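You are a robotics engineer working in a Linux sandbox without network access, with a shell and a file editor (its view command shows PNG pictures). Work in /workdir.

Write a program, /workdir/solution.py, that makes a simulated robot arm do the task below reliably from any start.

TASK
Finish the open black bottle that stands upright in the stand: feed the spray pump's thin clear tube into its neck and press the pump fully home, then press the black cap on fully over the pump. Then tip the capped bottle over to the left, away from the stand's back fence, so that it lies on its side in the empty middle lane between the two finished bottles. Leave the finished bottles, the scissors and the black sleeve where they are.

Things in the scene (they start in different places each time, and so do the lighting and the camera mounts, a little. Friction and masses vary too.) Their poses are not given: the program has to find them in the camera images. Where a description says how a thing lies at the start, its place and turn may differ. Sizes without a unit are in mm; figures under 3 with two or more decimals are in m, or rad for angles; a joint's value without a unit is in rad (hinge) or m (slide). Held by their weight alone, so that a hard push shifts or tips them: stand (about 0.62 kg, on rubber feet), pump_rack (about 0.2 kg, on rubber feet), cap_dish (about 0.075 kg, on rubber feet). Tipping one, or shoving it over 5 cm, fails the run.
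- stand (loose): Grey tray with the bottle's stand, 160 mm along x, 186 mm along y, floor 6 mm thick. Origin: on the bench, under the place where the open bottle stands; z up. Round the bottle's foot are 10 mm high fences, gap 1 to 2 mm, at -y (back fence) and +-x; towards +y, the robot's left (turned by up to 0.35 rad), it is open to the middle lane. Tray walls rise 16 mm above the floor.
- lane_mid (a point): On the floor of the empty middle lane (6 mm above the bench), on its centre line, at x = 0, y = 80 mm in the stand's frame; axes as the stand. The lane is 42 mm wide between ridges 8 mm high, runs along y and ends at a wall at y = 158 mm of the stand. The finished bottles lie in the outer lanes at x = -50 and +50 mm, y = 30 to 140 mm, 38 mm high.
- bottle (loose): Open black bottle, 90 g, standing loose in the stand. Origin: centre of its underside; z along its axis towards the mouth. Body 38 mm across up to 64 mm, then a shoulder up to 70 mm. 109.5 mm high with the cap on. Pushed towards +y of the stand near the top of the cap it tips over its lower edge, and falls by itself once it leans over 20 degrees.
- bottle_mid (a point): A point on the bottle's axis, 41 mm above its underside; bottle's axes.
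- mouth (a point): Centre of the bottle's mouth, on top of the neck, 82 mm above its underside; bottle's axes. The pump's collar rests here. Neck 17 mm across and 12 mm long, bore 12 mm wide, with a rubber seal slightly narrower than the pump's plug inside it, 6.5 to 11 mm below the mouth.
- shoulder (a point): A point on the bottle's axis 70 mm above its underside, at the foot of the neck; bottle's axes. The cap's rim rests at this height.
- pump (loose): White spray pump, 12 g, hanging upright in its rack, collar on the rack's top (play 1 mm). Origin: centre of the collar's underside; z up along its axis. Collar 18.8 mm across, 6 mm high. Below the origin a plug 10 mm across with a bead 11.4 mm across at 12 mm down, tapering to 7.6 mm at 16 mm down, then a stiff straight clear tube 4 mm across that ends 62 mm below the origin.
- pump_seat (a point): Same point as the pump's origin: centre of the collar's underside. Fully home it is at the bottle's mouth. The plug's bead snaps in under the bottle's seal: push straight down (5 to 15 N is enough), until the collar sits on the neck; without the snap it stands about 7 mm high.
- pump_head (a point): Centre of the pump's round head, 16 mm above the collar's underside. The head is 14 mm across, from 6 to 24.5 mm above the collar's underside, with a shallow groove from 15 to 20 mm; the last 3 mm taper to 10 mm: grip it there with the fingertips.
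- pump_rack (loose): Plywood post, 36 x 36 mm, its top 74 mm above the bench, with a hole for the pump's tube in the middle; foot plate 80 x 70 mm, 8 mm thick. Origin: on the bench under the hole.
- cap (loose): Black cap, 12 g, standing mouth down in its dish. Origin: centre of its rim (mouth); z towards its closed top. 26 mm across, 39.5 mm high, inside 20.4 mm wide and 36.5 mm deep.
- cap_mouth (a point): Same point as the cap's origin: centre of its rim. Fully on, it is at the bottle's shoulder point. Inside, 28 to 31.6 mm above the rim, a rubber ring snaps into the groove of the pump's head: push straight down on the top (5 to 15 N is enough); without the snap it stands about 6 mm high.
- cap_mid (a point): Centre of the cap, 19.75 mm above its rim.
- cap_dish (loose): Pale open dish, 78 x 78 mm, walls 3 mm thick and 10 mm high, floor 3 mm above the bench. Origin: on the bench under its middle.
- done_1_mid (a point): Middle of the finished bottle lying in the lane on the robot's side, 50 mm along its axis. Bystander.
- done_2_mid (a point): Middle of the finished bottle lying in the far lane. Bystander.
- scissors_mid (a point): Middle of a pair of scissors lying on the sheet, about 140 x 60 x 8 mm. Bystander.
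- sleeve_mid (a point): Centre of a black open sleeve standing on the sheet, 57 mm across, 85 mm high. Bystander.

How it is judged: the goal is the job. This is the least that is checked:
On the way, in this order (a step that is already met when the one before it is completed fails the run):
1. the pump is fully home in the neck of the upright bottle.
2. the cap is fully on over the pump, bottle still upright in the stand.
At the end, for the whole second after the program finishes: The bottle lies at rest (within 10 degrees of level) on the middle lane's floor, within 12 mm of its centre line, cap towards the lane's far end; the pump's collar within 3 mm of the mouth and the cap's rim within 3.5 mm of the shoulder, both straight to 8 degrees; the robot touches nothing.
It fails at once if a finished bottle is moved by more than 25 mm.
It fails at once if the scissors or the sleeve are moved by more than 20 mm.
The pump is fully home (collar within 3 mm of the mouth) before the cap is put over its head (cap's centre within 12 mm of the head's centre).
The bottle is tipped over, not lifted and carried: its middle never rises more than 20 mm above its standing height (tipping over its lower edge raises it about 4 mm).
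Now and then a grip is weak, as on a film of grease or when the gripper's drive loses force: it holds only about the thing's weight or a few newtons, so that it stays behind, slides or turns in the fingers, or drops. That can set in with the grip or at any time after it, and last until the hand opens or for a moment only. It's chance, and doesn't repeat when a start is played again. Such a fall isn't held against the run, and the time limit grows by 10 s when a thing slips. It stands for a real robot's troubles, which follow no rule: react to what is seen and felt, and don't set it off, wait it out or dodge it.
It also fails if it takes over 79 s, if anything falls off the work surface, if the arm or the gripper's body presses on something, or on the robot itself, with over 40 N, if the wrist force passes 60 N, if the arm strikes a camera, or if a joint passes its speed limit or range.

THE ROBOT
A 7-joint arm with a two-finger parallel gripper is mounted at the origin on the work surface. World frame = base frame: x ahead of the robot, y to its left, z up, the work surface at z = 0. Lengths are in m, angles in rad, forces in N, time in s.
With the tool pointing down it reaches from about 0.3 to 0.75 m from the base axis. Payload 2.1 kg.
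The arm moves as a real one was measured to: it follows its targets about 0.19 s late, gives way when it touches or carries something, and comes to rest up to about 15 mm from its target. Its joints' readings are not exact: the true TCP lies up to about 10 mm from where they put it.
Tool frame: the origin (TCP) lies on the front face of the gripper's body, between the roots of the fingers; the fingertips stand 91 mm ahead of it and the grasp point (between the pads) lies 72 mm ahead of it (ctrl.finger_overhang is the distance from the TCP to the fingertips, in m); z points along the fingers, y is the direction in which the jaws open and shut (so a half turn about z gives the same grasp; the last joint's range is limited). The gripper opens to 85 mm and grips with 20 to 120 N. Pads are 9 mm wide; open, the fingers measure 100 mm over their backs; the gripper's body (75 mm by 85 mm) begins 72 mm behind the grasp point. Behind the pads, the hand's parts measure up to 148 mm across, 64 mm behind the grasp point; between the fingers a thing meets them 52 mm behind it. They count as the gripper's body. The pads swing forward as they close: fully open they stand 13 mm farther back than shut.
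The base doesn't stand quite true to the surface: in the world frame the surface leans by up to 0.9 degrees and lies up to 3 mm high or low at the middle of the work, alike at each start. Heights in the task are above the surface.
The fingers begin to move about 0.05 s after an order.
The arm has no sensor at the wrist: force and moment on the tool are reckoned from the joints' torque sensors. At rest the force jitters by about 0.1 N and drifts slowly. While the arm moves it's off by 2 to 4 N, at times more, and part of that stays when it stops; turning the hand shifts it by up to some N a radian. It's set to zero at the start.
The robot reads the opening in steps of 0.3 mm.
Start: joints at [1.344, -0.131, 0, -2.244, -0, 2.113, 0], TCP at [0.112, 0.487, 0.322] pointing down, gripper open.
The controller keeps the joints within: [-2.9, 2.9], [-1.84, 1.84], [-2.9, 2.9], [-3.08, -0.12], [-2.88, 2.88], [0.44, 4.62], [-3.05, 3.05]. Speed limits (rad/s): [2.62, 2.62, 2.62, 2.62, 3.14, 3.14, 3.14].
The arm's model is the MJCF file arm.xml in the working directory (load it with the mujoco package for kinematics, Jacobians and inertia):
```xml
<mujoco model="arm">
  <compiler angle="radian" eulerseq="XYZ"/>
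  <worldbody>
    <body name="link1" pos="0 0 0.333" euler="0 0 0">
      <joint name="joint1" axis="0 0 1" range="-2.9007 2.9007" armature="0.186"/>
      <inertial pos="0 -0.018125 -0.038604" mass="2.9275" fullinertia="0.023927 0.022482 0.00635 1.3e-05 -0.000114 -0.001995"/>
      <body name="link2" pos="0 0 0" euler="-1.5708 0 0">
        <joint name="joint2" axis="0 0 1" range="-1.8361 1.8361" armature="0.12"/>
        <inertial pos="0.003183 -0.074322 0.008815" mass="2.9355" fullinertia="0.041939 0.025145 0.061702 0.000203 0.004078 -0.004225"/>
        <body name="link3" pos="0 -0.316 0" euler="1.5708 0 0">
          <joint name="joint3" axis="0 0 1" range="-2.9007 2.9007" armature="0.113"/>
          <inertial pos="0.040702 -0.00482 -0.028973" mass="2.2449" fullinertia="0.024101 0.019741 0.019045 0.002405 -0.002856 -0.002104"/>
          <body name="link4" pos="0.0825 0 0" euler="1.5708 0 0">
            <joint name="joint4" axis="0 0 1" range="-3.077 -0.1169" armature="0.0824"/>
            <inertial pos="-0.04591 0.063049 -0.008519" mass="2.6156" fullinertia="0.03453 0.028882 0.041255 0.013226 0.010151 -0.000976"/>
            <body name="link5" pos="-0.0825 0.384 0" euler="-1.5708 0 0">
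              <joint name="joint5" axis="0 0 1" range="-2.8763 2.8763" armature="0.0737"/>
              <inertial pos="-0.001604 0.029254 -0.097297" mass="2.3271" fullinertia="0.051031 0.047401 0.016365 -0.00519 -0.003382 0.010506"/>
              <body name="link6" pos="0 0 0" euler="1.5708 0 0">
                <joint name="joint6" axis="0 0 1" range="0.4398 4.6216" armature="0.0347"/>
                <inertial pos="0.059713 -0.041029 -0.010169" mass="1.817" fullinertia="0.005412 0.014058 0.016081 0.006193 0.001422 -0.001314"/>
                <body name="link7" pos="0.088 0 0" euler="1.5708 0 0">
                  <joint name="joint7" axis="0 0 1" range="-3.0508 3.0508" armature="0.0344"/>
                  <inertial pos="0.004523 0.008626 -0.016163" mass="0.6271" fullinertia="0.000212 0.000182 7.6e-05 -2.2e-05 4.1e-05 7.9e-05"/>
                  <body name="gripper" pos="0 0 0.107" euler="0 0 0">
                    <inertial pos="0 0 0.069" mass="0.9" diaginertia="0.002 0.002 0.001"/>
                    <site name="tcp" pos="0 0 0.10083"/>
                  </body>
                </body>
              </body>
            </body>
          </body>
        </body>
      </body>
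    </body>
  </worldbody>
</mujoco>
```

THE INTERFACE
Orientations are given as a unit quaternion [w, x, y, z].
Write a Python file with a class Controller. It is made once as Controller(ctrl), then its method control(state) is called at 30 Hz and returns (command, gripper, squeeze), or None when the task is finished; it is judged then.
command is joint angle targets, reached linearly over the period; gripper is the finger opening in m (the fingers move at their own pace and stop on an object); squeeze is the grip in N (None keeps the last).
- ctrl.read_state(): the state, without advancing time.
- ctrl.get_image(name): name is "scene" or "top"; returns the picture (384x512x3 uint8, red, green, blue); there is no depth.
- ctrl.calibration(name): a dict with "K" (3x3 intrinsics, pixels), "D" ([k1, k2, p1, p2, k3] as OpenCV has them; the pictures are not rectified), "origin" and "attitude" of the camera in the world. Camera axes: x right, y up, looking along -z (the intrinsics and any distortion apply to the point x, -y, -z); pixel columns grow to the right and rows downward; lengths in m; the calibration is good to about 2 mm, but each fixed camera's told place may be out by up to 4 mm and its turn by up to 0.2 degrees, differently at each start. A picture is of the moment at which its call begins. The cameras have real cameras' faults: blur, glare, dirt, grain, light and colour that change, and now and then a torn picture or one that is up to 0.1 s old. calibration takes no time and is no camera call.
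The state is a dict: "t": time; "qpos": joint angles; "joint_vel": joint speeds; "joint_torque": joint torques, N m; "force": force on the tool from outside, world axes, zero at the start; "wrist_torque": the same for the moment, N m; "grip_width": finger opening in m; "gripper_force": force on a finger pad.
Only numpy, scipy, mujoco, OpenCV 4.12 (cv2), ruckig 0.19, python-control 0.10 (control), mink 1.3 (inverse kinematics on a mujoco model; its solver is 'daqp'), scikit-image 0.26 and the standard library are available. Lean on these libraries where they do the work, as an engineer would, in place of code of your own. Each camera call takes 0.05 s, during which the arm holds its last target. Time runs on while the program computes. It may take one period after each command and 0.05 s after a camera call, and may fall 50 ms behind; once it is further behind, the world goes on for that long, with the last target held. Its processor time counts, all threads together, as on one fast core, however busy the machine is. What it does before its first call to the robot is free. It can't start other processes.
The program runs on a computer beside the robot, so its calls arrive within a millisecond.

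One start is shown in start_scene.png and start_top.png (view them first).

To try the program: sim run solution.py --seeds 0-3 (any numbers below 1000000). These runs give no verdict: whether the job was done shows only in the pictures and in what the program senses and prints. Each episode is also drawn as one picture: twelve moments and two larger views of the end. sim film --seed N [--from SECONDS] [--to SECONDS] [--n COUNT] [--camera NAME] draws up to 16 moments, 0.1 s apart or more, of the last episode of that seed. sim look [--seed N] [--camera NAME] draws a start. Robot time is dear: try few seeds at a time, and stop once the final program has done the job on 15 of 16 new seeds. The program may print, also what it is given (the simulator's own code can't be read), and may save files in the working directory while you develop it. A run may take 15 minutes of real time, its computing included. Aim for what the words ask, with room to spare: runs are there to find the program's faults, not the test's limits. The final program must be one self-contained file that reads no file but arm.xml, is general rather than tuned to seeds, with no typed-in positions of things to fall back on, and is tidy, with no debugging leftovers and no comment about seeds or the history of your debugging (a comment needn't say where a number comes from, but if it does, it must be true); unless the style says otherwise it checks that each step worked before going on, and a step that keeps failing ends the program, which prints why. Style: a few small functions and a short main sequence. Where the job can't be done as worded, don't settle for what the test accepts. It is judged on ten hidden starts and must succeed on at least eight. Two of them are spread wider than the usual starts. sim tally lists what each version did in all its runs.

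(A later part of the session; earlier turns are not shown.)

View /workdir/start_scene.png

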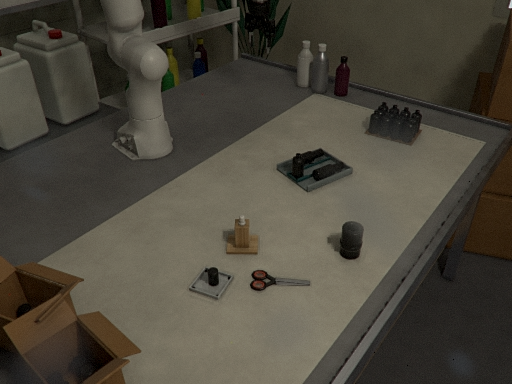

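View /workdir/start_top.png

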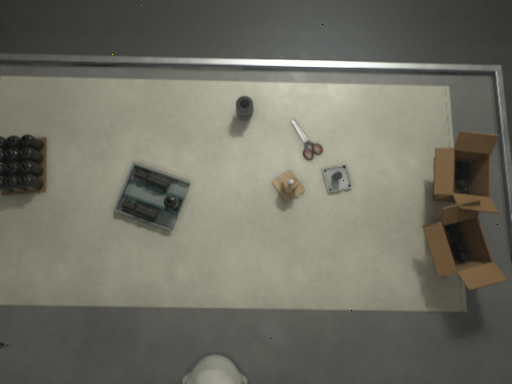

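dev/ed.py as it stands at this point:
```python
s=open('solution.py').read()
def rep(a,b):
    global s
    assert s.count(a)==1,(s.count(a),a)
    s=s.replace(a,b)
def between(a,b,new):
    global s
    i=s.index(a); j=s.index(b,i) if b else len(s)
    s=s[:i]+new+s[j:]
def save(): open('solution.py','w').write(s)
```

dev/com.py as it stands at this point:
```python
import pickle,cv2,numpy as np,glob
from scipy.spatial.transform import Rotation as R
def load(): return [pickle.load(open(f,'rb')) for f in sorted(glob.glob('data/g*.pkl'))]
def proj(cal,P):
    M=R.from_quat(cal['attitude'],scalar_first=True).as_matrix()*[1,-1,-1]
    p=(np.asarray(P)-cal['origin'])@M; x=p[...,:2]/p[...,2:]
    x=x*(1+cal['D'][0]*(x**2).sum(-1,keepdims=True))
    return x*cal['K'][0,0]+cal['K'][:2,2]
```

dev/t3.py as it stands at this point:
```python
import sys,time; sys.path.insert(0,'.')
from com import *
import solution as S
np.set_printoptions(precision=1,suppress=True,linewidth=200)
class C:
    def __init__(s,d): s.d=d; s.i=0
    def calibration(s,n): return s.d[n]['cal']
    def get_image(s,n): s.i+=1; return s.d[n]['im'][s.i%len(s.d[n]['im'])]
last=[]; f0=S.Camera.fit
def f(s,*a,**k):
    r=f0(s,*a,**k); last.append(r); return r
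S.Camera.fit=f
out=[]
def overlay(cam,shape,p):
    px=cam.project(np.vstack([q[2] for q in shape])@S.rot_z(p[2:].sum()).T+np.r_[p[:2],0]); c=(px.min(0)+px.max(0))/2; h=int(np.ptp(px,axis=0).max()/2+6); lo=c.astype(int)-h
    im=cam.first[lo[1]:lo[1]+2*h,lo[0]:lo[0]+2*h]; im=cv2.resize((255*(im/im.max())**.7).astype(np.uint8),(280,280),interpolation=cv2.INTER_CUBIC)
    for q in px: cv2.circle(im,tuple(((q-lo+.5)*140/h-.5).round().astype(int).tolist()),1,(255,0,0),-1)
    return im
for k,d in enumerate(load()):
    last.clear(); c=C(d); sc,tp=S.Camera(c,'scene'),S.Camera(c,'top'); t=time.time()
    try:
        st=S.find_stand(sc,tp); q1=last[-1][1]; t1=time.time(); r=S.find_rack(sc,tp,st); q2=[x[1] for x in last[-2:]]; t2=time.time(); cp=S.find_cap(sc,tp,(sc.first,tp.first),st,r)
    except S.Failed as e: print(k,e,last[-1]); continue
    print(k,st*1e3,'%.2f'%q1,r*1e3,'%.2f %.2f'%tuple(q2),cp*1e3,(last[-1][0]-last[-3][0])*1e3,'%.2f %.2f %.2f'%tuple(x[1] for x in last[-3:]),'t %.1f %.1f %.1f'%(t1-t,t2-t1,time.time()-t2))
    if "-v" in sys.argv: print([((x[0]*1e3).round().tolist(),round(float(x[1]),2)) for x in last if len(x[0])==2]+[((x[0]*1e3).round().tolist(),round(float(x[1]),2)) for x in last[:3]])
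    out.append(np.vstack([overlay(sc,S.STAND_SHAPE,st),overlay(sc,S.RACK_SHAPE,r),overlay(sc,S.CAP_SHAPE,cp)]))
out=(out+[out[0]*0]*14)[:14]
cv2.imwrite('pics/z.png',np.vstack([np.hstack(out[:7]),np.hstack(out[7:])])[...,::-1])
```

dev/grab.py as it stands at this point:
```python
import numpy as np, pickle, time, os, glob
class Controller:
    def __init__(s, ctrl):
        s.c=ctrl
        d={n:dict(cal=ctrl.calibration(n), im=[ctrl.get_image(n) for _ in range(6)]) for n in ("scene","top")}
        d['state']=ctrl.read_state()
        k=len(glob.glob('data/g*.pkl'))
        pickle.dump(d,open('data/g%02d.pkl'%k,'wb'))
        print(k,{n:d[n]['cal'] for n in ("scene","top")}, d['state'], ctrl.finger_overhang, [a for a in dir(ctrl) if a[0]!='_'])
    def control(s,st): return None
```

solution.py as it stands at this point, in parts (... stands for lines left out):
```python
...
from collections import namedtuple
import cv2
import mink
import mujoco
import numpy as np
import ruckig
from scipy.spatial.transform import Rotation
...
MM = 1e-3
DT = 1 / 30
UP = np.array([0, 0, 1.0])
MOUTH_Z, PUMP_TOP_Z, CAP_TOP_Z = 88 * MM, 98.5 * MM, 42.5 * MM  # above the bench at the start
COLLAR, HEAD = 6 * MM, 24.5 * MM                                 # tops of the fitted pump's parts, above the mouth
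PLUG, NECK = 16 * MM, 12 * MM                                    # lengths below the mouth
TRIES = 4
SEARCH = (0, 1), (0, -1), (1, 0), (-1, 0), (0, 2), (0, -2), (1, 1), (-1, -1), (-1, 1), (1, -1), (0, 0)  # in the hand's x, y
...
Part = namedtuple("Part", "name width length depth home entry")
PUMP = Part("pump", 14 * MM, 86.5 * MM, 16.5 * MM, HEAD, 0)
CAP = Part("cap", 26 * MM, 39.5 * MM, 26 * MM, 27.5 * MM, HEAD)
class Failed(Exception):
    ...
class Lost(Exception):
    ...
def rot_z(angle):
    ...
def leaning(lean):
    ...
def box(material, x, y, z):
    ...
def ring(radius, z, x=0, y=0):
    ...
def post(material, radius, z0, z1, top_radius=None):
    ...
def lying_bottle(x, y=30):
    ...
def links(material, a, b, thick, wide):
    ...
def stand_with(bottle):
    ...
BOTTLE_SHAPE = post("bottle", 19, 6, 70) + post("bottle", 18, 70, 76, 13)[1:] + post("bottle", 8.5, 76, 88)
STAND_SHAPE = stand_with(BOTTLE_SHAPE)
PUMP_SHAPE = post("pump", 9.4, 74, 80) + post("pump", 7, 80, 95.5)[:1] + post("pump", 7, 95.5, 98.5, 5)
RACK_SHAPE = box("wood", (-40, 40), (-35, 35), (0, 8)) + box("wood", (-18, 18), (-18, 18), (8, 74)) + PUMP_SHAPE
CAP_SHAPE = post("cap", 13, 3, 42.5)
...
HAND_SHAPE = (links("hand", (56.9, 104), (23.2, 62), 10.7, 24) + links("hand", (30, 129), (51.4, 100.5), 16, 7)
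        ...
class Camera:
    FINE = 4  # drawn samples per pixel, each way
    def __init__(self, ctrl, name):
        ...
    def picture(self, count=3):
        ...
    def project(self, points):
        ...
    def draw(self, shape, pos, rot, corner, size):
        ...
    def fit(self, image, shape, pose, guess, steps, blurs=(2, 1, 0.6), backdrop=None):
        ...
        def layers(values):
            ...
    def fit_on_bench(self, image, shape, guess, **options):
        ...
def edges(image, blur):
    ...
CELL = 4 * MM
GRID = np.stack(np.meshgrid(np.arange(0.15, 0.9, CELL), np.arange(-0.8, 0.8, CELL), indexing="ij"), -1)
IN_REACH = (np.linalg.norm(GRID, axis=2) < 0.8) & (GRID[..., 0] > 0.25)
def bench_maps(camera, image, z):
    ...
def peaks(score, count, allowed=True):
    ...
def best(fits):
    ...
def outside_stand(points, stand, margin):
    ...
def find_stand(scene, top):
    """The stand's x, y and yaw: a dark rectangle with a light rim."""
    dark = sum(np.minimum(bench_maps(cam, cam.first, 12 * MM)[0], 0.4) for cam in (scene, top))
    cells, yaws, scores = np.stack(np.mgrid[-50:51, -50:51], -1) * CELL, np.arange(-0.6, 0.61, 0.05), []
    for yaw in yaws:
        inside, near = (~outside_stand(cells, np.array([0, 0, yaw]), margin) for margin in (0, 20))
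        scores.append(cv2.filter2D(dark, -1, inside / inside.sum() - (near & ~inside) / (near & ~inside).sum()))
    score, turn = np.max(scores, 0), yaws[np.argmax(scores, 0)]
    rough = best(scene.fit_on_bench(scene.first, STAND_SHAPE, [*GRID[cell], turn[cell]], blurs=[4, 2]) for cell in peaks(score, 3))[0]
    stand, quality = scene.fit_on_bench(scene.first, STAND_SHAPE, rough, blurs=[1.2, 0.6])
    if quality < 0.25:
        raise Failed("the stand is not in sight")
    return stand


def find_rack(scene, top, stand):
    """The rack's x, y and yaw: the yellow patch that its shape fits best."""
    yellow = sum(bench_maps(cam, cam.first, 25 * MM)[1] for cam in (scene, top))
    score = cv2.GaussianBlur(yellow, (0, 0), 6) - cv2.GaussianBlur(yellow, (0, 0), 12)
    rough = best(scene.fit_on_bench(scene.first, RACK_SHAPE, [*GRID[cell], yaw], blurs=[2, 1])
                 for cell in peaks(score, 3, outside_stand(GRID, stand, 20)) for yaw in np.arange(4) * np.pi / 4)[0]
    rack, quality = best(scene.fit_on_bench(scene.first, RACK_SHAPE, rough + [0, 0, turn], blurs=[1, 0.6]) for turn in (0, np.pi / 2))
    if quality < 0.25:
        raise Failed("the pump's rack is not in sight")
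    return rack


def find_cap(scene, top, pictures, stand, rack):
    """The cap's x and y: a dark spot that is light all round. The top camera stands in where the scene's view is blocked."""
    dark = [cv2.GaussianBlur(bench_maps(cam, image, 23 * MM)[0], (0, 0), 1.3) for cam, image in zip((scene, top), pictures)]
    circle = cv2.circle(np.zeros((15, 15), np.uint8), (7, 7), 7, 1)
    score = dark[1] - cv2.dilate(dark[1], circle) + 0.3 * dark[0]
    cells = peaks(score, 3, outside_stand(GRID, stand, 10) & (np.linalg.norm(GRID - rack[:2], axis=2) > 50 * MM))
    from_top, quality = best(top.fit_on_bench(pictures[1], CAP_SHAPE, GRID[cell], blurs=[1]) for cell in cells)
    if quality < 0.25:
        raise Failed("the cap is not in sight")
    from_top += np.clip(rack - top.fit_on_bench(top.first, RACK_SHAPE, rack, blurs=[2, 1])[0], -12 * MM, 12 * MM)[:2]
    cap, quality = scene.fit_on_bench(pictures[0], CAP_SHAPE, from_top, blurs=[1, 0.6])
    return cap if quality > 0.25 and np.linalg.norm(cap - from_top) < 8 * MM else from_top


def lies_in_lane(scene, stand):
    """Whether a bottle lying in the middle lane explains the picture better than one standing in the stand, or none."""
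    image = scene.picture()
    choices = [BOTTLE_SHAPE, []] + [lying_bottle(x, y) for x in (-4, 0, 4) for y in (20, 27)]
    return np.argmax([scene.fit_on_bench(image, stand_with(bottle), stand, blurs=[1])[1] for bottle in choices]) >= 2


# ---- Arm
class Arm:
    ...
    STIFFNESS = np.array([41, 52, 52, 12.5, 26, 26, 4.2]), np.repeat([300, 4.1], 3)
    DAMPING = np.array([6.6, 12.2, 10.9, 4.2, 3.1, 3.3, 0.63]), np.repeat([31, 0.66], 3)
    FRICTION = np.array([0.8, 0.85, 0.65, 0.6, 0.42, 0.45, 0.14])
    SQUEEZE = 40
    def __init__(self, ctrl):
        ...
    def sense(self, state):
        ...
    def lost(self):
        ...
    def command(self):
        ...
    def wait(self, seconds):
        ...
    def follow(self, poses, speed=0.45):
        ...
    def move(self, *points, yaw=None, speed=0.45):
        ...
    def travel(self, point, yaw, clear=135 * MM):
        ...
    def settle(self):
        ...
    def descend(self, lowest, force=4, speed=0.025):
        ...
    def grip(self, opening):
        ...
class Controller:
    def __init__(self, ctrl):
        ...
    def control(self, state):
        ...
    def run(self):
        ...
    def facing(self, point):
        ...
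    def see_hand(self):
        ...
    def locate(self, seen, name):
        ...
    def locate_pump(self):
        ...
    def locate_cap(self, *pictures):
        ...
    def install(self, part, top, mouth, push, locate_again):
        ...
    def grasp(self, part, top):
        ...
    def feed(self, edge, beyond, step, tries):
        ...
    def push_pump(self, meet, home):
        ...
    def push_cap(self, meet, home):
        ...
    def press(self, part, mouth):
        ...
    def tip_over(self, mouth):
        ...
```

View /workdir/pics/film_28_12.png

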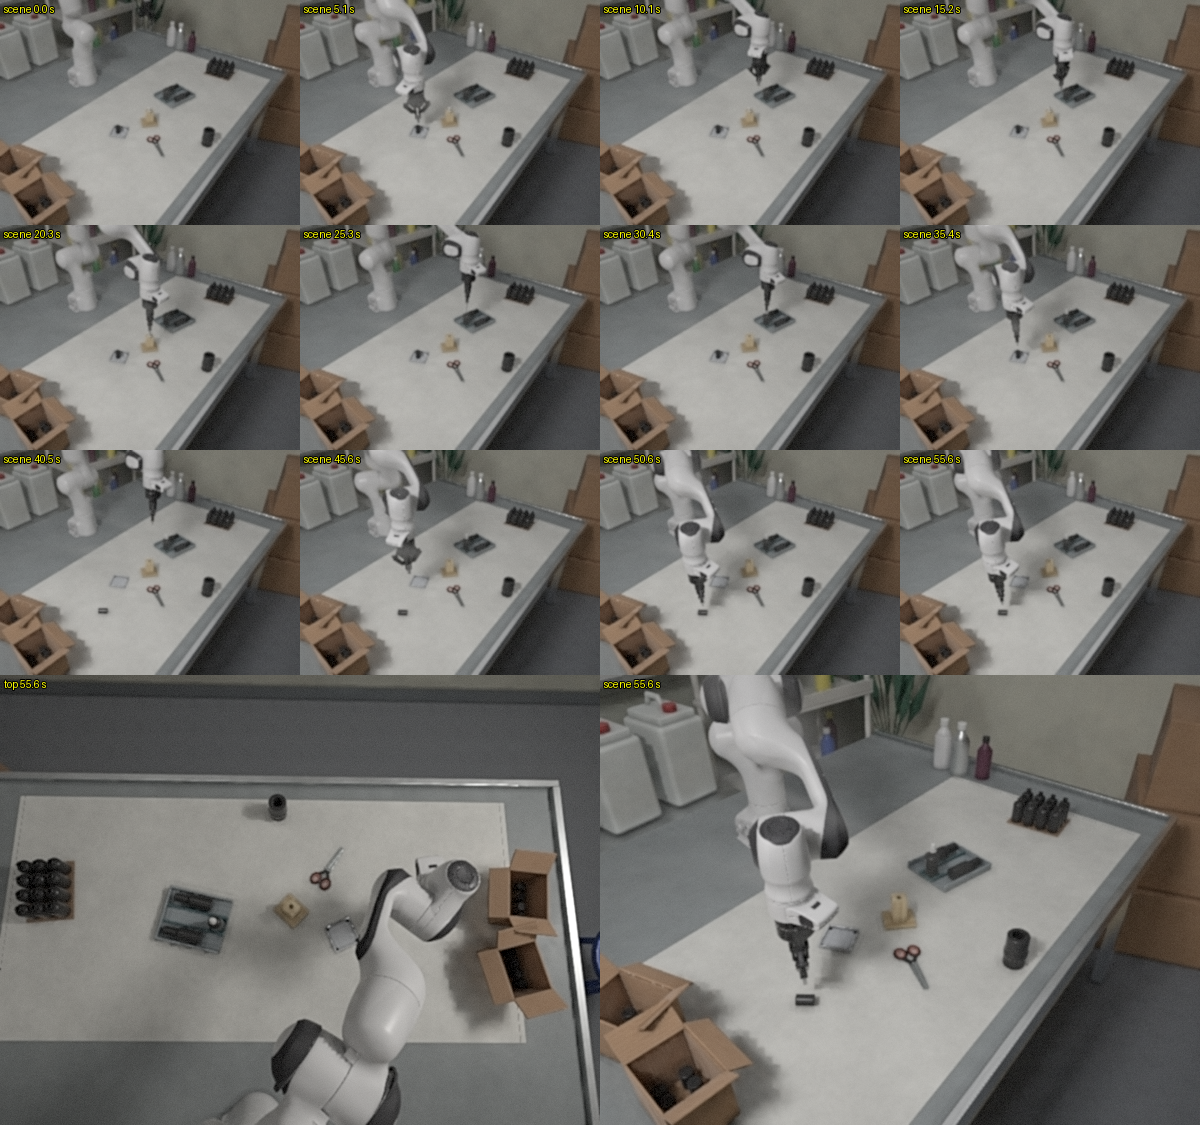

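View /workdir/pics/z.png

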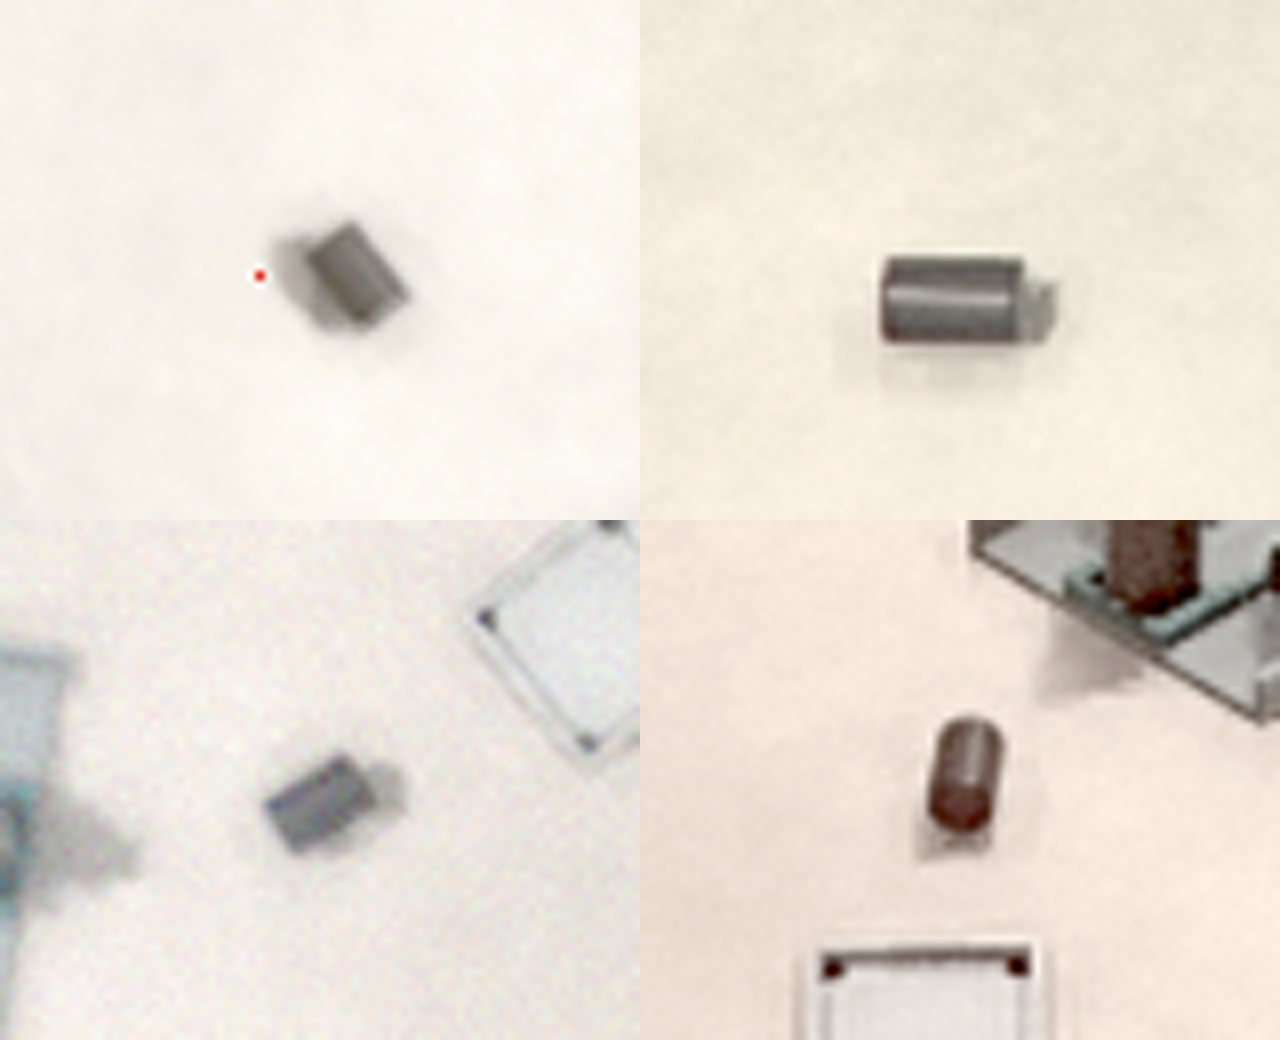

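```bash
cd /workdir; sed -i "s/k=len(glob.glob('data\/g\*.pkl'))/k=int(abs(d['top']['cal']['origin'][0])*1e7)/; s/'data\/g%02d.pkl'/'data\/g9%d.pkl'/" dev/grab.py; sim run dev/grab.py --seeds 100-141 | grep -c ' ran'
python - <<'E'
s=open('dev/t3.py').read()
s=s.replace("enumerate(load())","enumerate(load()[14:])").replace("(280,280)","(140,140)").replace("140/h","70/h").replace("for q in px: cv2.circle","for q in px[::3]: cv2.circle").replace(",1,(255,0,0),-1)",",0,(255,0,0),-1)")
s=s.replace("(last[-1][0]-last[-3][0])*1e3,'%.2f %.2f %.2f'%tuple(x[1] for x in last[-3:])","'used scene' if cp is last[-1][0] else 'TOP',' '.join('%.2f'%x[1] for x in last if len(x[0])==2)")
s=s[:s.index("out=(out+")]+"out=(out+[out[0]*0]*42)[:42]\ncv2.imwrite('pics/z.png',np.vstack([np.hstack(out[i:i+14]) for i in (0,14,28)])[...,::-1])\n"
open('dev/t3.py','w').write(s)
E
OMP_NUM_THREADS=1 python dev/t3.py
```

View /workdir/pics/z.png

```text
42
0 [433.   64.8 338.1] 0.66 [ 532.3 -294.9  114.5] 0.77 0.40 [ 468.6 -436.7] used scene 0.64 0.41 t 0.5 0.5 0.1
1 [644.  112.7 214.4] 0.67 [ 529.6 -381.9  356.5] 0.64 0.36 [ 588.5 -135.3] used scene 0.47 0.02 0.13 0.58 t 0.5 0.7 0.1
2 [491.2  16.2 163.6] 0.69 [ 527.9 -188.3 2791.2] 0.61 0.37 [ 419.6 -278.4] used scene 0.59 0.03 0.29 0.38 t 0.7 0.3 0.1
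3 [ 564.7  -37.4 -248. ] 0.52 [ 518.  -379.8 2429.8] 0.65 0.43 [ 437.6 -176.3] used scene 0.59 0.09 0.18 0.49 t 0.4 0.6 0.1
4 [553.9  95.1   2. ] 0.64 [571.7 -96.8  25.5] 0.54 0.32 [ 424.9 -371.9] used scene 0.56 0.12 0.03 0.67 t 0.9 0.3 0.1
5 [ 647.1 -105.3 -205.6] 0.62 [ 405.7 -350.3 2829.6] 0.65 0.41 [ 612.1 -269.6] used scene 0.52 0.56 t 0.9 0.3 0.1
6 [ 455.4   80.2 -341.6] 0.71 [ 675.5 -117.5  257.2] 0.53 0.33 [ 611.1 -310.7] used scene 0.40 0.57 t 0.8 0.6 0.1
7 [540.1  82.3  82.8] 0.80 [ 591.4 -198.8 2576. ] 0.34 0.20 [ 446.6 -378.3] used scene 0.57 0.29 0.21 0.63 t 0.6 0.3 0.1
8 [523.2  68.2 -24.1] 0.68 [ 533.1 -121.7 -342.7] 0.66 0.53 [ 475.  -314.1] used scene 0.56 0.23 0.55 t 0.5 0.5 0.1
9 [ 497.7  141.6 -144.5] 0.85 [ 465.8 -230.2 2526.9] 0.48 0.32 [ 587.7 -341.9] used scene 0.60 0.26 0.23 0.76 t 0.8 0.6 0.1
10 [545.8 -41.  261.4] 0.70 [ 509.5 -279.3   95.2] 0.38 0.22 [ 432.9 -170.2] used scene 0.58 0.49 t 0.3 0.6 0.1
11 [596.  -21.6  71.5] 0.49 [ 461.1 -104.9  465.8] 0.65 0.39 [ 357.5 -298.1] used scene 0.60 0.17 0.29 0.45 t 0.3 0.5 0.1
12 [470.    6.1 -63.6] 0.53 [ 503.4 -105.6 2841.1] 0.37 0.27 [ 441.9 -328.4] used scene 0.62 0.26 0.47 t 0.6 0.9 0.1
13 [ 496.7  -22.8 -229.5] 0.60 [ 594.6 -316.4 -483.9] 0.39 0.30 [ 562.2 -190.7] used scene 0.58 0.26 0.39 t 0.8 0.6 0.1
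14 [530.6  67.1  47.4] 0.68 [ 639.7 -275.7 2757.6] 0.43 0.27 [ 482.8 -118.8] used scene 0.56 0.21 0.18 0.62 t 0.7 0.3 0.1
15 [546.1 -25.5 294.5] 0.47 [ 628.5 -287.1  539.9] 0.59 0.38 [ 517.6 -146.6] used scene 0.40 0.15 0.42 t 1.0 0.6 0.1
16 [ 447.7   19.  -127. ] 0.72 [ 527.5 -349.7 2696.9] 0.63 0.44 [ 621.1 -212.2] used scene 0.59 0.10 0.61 t 0.3 0.5 0.1
17 [ 467.7  135.  -207.6] 0.63 [ 519.6 -217.7 2795.2] 0.66 0.51 [ 506.7 -426.8] TOP 0.40 0.26 0.18 0.39 t 0.7 0.3 0.1
18 [698.3  63.2  -4.3] 0.57 [ 460.5 -378.5  396.4] 0.58 0.23 [ 553.6 -261.3] used scene 0.51 0.58 t 0.7 0.9 0.1
19 [515.9  59.2  61. ] 0.67 [ 459.8 -424.6 2483.8] 0.69 0.50 [ 569.7 -162.8] used scene 0.49 0.30 0.53 t 0.7 0.8 0.1
20 [486.7  55.9 324.8] 0.76 [ 398.1 -116.9  379.2] 0.62 0.37 [ 410.8 -242.9] used scene 0.52 0.67 t 0.5 0.3 0.1
21 [ 432.1 -128.9 -223.4] 0.59 [ 596.4 -256.  -525.6] 0.54 0.33 [ 536.1 -413.7] used scene 0.32 0.27 0.51 t 0.7 0.5 0.1
22 [605.1  27.4  55. ] 0.57 [ 523.  -214.1  108.4] 0.71 0.38 [ 379.  -390.7] used scene 0.60 0.48 t 0.9 0.6 0.1
23 [552.5  11.6 249.4] 0.57 [ 401.1 -284.  -289.4] 0.59 0.38 [ 459.4 -444.7] used scene 0.57 0.16 0.50 t 0.8 0.5 0.1
24 [481.4  34.8 281.1] 0.72 [ 462.1 -100.3  -73.1] 0.41 0.26 [ 383.4 -334.8] used scene 0.59 0.55 t 0.9 0.3 0.1
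25 [632.4   0.9 102.6] 0.49 [ 541.8 -332.2 2894.9] 0.67 0.39 [ 404.9 -123.6] used scene 0.32 0.43 0.56 t 0.5 0.9 0.1
26 [514.5  70.3 188.3] 0.75 [ 552.  -314.6 -321.6] 0.60 0.34 [ 439.7 -412.9] used scene 0.24 0.54 0.55 t 0.9 0.9 0.1
27 [ 516.9  -48.8 -100.2] 0.78 [ 578.3 -257.   134.4] 0.39 0.16 [ 452.6 -162.8] used scene 0.56 0.21 0.78 t 0.8 0.6 0.1
28 [ 485.8   39.2 -225.7] 0.55 [ 445.4 -229.6 -383.5] 0.70 0.53 [ 551.3 -431. ] used scene 0.27 0.48 0.42 t 0.8 0.6 0.1
29 [ 478.    88.3 -114.7] 0.76 [ 566.8 -205.9 2896.3] 0.53 0.24 [ 473.1 -407. ] used scene 0.61 0.27 0.61 t 0.6 0.6 0.1
30 [ 593.5   63.6 -334. ] 0.60 [ 610.  -142.6   11.5] 0.74 0.43 [ 438.2 -212.4] used scene 0.70 0.40 t 0.8 0.6 0.1
31 [ 444.7  146.2 -196.1] 0.82 [ 440.3 -232.6    9.8] 0.65 0.36 [524.5 -69.7] used scene 0.58 0.12 0.03 0.62 t 0.8 0.9 0.1
32 [ 575.   102.2 -272.6] 0.74 [ 532.2 -359.  2743. ] 0.59 0.48 [ 513.3 -187.2] used scene 0.62 0.52 t 0.8 0.7 0.1
33 [ 529.2   48.8 -303.7] 0.64 [ 400.4 -286.8  798.4] 0.52 0.31 [ 595.9 -113.9] used scene 0.46 0.17 0.13 0.57 t 0.8 0.3 0.1
34 [ 498.3  142.8 -263.7] 0.68 [ 430.8 -123.6 2533.5] 0.65 0.51 [ 483.4 -402.5] used scene 0.59 0.44 t 0.6 0.5 0.1
35 [624.9  44.5 272. ] 0.47 [ 494.9 -235.8 1095.7] 0.47 0.47 [ 384.4 -368.8] used scene 0.32 0.37 0.27 0.41 t 0.6 0.5 0.1
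36 [552.8 -19.4 135.6] 0.55 [ 520.7 -183.7 2376.7] 0.58 0.47 [ 591.2 -330.5] used scene 0.19 0.64 0.60 t 0.5 0.5 0.1
37 [425.7  36.1 101.1] 0.61 [ 544.5 -401.9 -196.2] 0.54 0.42 [563.1 -91.4] used scene 0.59 0.32 0.00 0.63 t 0.6 0.3 0.1
38 [601.3  57.3 -67.5] 0.52 [ 513.8 -130.1 -223.6] 0.60 0.43 [ 536.2 -308.4] used scene 0.51 0.07 0.04 0.42 t 0.5 0.5 0.1
39 [472.5   9.1 311.6] 0.66 [ 447.2 -307.6  259.7] 0.71 0.37 [ 538.1 -395.4] used scene 0.55 0.28 0.05 0.50 t 0.5 0.8 0.1
40 [669.4 -50.2 168. ] 0.57 [ 386.1 -293.   -61.5] 0.68 0.51 [ 444.9 -174.7] used scene 0.66 0.59 t 0.3 0.6 0.1
41 [586.3  79.9 -89.6] 0.54 [ 626.7 -258.3 2733.1] 0.73 0.46 [ 537.9 -417.2] used scene 0.22 0.58 0.49 t 0.7 0.5 0.1
```

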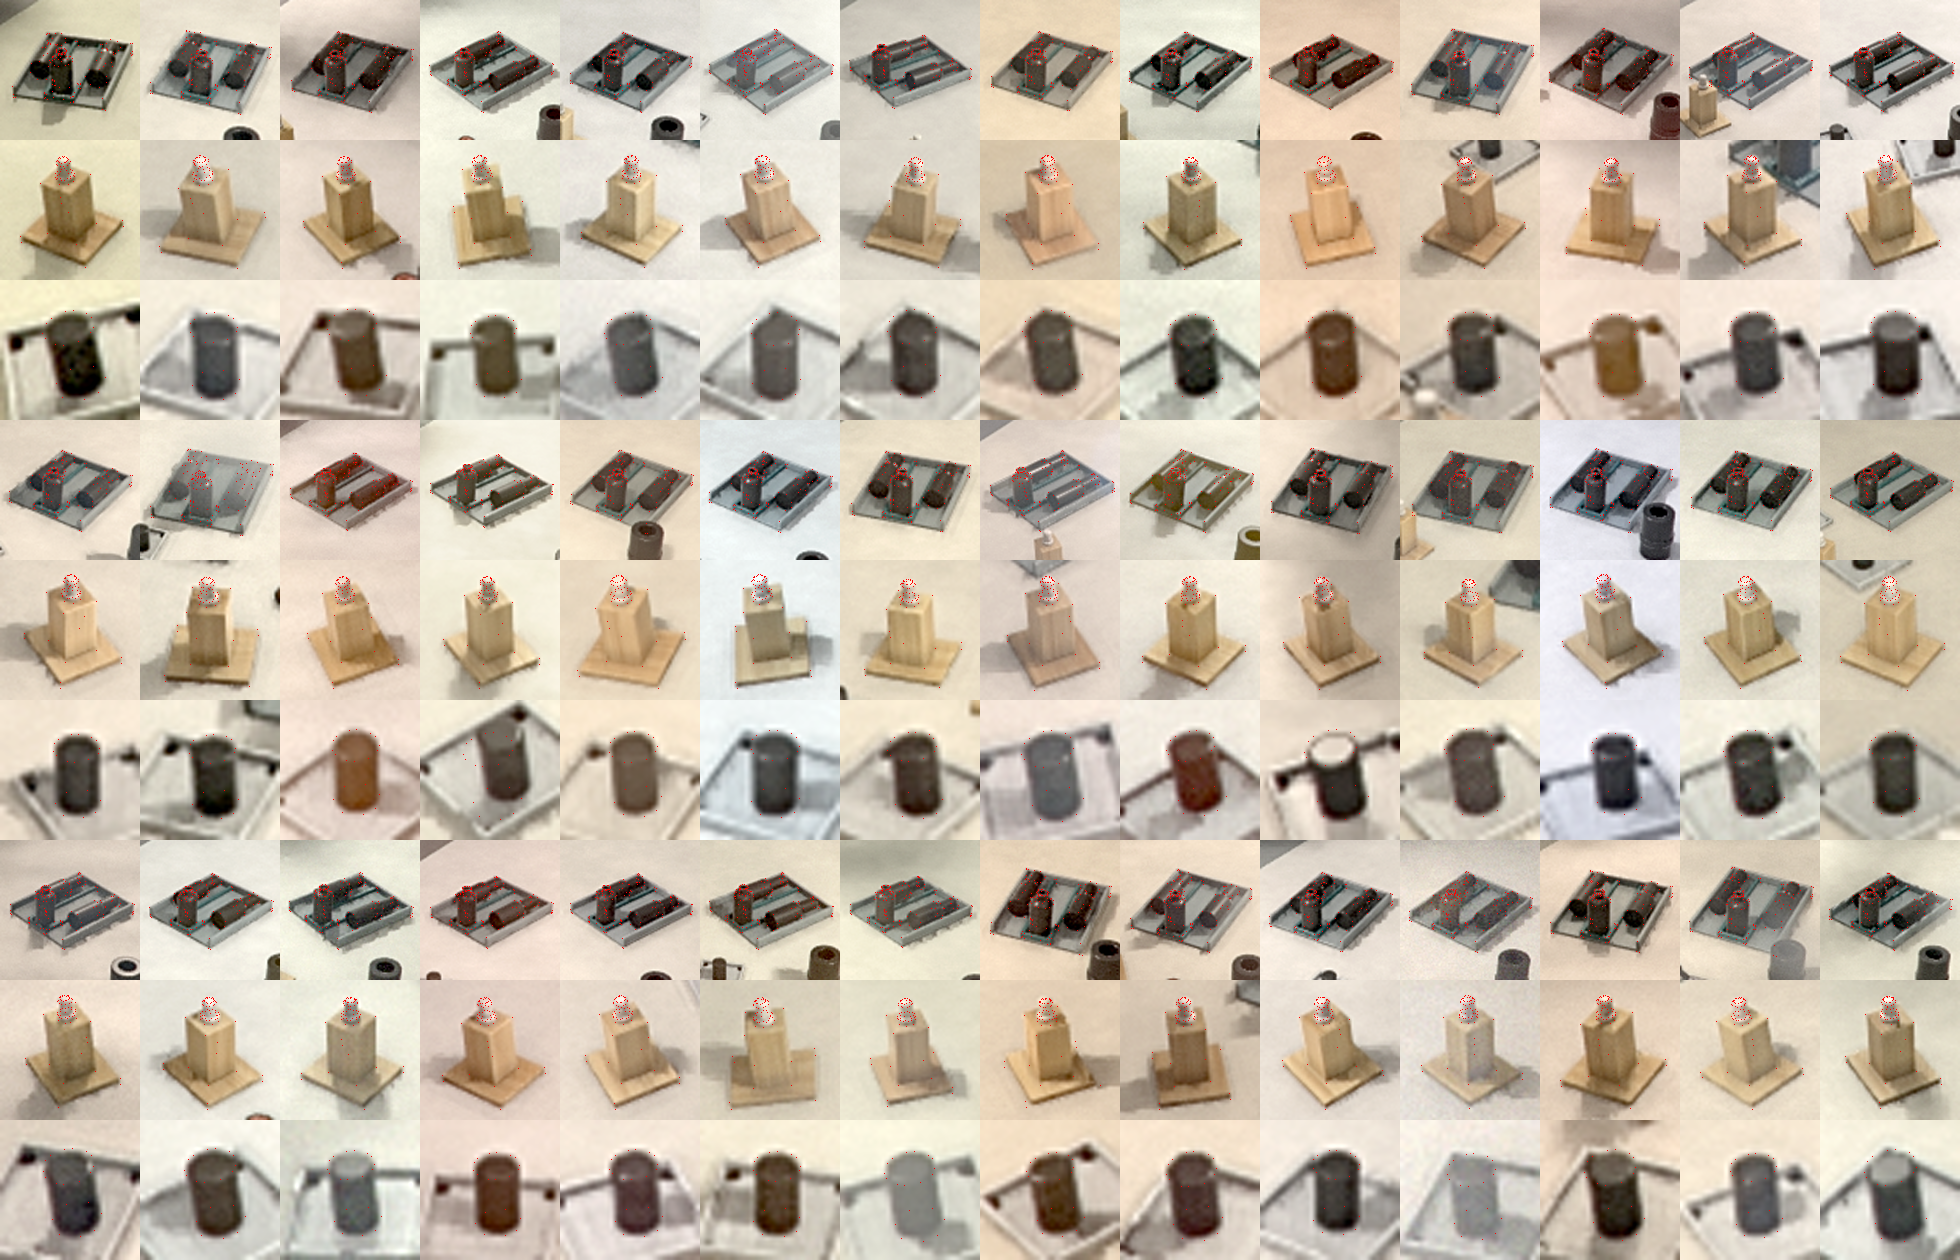

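```bash
cd /workdir; python - <<'E'
import sys; sys.path.insert(0,'dev')
from ed import *
between("def find_cap(","def lies_in_lane",'''def find_cap(scene, top, pictures, stand, rack):
    """The cap's x and y: the dark spot, light all round, that its shape fits best in both cameras."""
    dark = [cv2.GaussianBlur(bench_maps(cam, image, 23 * MM)[0], (0, 0), 1.3) for cam, image in zip((scene, top), pictures)]
    circle = cv2.circle(np.zeros((15, 15), np.uint8), (7, 7), 7, 1)
    score = dark[1] - cv2.dilate(dark[1], circle) + 0.5 * (dark[0] - cv2.GaussianBlur(dark[0], (0, 0), 8))
    fits = []
    for cell in peaks(score, 6, outside_stand(GRID, stand, 10) & (np.linalg.norm(GRID - rack[:2], axis=2) > 50 * MM)):
        above, top_quality = top.fit_on_bench(pictures[1], CAP_SHAPE, GRID[cell], blurs=[1])
        cap, quality = scene.fit_on_bench(pictures[0], CAP_SHAPE, above, blurs=[1.5, 1, 0.6])
        fits.append((cap, (quality + top_quality) / 2 if np.linalg.norm(cap - above) < 25 * MM else 0))
    cap, quality = best(fits)
    if quality < 0.3:
        raise Failed("no standing cap is in sight")
    return cap


''')
rep('''    if quality < 0.25:
        raise Failed("the pump's rack''','''    if quality < 0.2:
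        raise Failed("the pump's rack''')
save()
E
cat > dev/t6.py <<'E'
import sys; sys.path.insert(0,'.')
from com import *
import solution as S
from multiprocessing import Pool
np.set_printoptions(precision=1,suppress=True,linewidth=200)
class C:
    def __init__(s,d): s.d=d; s.i=0
    def calibration(s,n): return s.d[n]['cal']
    def get_image(s,n): s.i+=1; return s.d[n]['im'][s.i%len(s.d[n]['im'])]
ds=load(); b0=S.best; seen=[]
def b(f): f=list(f); seen.append(sorted([round(float(x[1]),2) for x in f])[::-1]); return b0(f)
S.best=b
def job(k):
    c=C(ds[k]); sc,tp=S.Camera(c,'scene'),S.Camera(c,'top'); st=S.find_stand(sc,tp); r=S.find_rack(sc,tp,st); cp=S.find_cap(sc,tp,(sc.first,tp.first),st,r)
    o=[]
    for cam in(tp,sc):
        x,y=cam.project(np.r_[cp,.022]).round().astype(int); im=cam.first[y-17:y+18,x-17:x+18]; o.append(cv2.resize((255*(im/im.max())**.7).astype(np.uint8),(140,140),interpolation=cv2.INTER_CUBIC))
    return f'{k-14} {cp*1e3} cap {seen[-1]} stand {seen[-4]}',np.vstack(o)
with Pool(4) as p: R=p.map(job,range(len(ds)))
for r in R: print(r[0])
cv2.imwrite('pics/z.png',np.vstack([np.hstack([r[1] for r in R[i:i+14]]) for i in range(0,56,14)])[...,::-1])
E
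OMP_NUM_THREADS=1 python dev/t6.py
```

View /workdir/pics/z.png

```text
-14 [ 459.9 -156.6] cap [0.55, 0.21] stand [0.72, 0.06]
-13 [ 564.6 -151.1] cap [0.56, 0.21] stand [0.75, 0.68, 0.23]
-12 [ 523.5 -118. ] cap [0.53, 0.15] stand [0.84, 0.19, 0.08]
-11 [ 573.7 -395.2] cap [0.49, 0.2] stand [0.86, 0.35, 0.11]
-10 [ 428.1 -436.2] cap [0.51] stand [0.68, 0.09, 0.06]
-9 [ 484.3 -218.3] cap [0.53] stand [0.7, 0.2]
-8 [ 494.6 -198.8] cap [0.55, 0.14] stand [0.74, 0.19, 0.07]
-7 [ 496.6 -285.5] cap [0.53, 0.21] stand [0.74, 0.11, 0.06]
-6 [ 528.4 -448.2] cap [0.47, 0.15] stand [0.77]
-5 [ 620.8 -127.6] cap [0.53, 0.19, 0.19] stand [0.84]
-4 [ 502.4 -244.1] cap [0.53] stand [0.89, 0.24, 0.15]
-3 [ 574.6 -157.9] cap [0.6, 0.25, 0.17, 0.12, 0.12] stand [0.81, 0.35, 0.05]
-2 [ 507.2 -136.1] cap [0.52] stand [0.82, 0.5, 0.07]
-1 [ 602.9 -174. ] cap [0.59, 0.18] stand [0.67, 0.19]
0 [ 468.7 -436.8] cap [0.54, 0.21, 0.19, 0.13, 0.04] stand [0.74, 0.06]
1 [ 588.6 -135.5] cap [0.52, 0.13] stand [0.78, 0.35]
2 [ 419.6 -278.4] cap [0.49, 0.12] stand [0.79, 0.18, 0.16]
3 [ 437.6 -176.4] cap [0.54, 0.2] stand [0.66]
4 [ 424.9 -371.9] cap [0.61, 0.13, 0.12, 0.07] stand [0.68, 0.34, 0.11]
5 [ 612.1 -269.6] cap [0.52] stand [0.69, 0.09, 0.06]
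6 [ 611.1 -310.8] cap [0.49] stand [0.88, 0.88, 0.31]
7 [ 446.5 -378.3] cap [0.6, 0.21] stand [0.95, 0.24, 0.21]
8 [ 475.1 -314.1] cap [0.55, 0.19] stand [0.75, 0.06]
9 [ 587.7 -341.9] cap [0.67, 0.18] stand [0.96, 0.45, 0.12]
10 [ 432.9 -170.1] cap [0.54] stand [0.82]
11 [ 357.6 -298.1] cap [0.52, 0.16, 0.13] stand [0.52]
12 [ 441.9 -328.4] cap [0.54, 0.22] stand [0.69, 0.12]
13 [ 562.2 -190.5] cap [0.49, 0.19] stand [0.71, 0.21, 0.11]
14 [ 482.8 -118.8] cap [0.59, 0.19, 0.12, 0.0] stand [0.77, 0.29, 0.16]
15 [ 517.7 -146.6] cap [0.41, 0.17, 0.11] stand [0.6, 0.07, 0.03]
16 [ 621.1 -212.2] cap [0.6] stand [0.88]
17 [ 500.6 -413.8] cap [0.39, 0.2, 0.18] stand [0.87, 0.87, 0.37]
18 [ 553.7 -261.3] cap [0.54] stand [0.73, 0.24, 0.04]
19 [ 569.9 -162.9] cap [0.51, 0.21, 0.09] stand [0.89, 0.11, 0.07]
20 [ 410.8 -242.9] cap [0.59] stand [0.93, 0.1]
21 [ 536.1 -413.7] cap [0.41, 0.18, 0.0] stand [0.7, 0.49, 0.13]
22 [ 379.1 -390.6] cap [0.53] stand [0.64, 0.07, 0.05]
23 [ 459.3 -444.7] cap [0.54, 0.14] stand [0.79, 0.32, 0.22]
24 [ 383.3 -334.7] cap [0.57] stand [0.87, 0.36, 0.1]
25 [ 404.9 -123.6] cap [0.49, 0.21] stand [0.6, 0.25]
26 [ 439.8 -412.9] cap [0.54, 0.22] stand [0.93, 0.13, 0.06]
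27 [ 452.7 -162.8] cap [0.67, 0.17] stand [0.91, 0.91, 0.12]
28 [ 551.3 -431. ] cap [0.45, 0.21, 0.15, 0.13] stand [0.68, 0.12, 0.08]
29 [ 473.2 -407.2] cap [0.61] stand [0.79, 0.33, 0.25]
30 [ 438.3 -212.4] cap [0.55, 0.1] stand [0.66, 0.52, 0.08]
31 [524.4 -69.6] cap [0.59, 0.14, 0.12] stand [0.92, 0.21, 0.1]
32 [ 513.3 -187.1] cap [0.57] stand [0.9, 0.17, 0.15]
33 [ 595.8 -113.8] cap [0.51, 0.21, 0.17, 0.07] stand [0.57, 0.26, 0.13]
34 [ 483.4 -402.5] cap [0.52] stand [0.87, 0.26, 0.15]
35 [ 384.6 -368.7] cap [0.39, 0.22] stand [0.57, 0.18, 0.16]
36 [ 591.2 -330.5] cap [0.62, 0.25, 0.2] stand [0.62, 0.08]
37 [563.1 -91.4] cap [0.61, 0.21, 0.11] stand [0.83, 0.83, 0.19]
38 [ 536.3 -308.4] cap [0.46, 0.14, 0.1] stand [0.64, 0.27]
39 [ 538.1 -395.4] cap [0.53, 0.23, 0.1, 0.08] stand [0.86, 0.16]
40 [ 444.9 -174.7] cap [0.63] stand [0.73]
41 [ 537.9 -417.2] cap [0.53, 0.2] stand [0.61, 0.33, 0.2]
```

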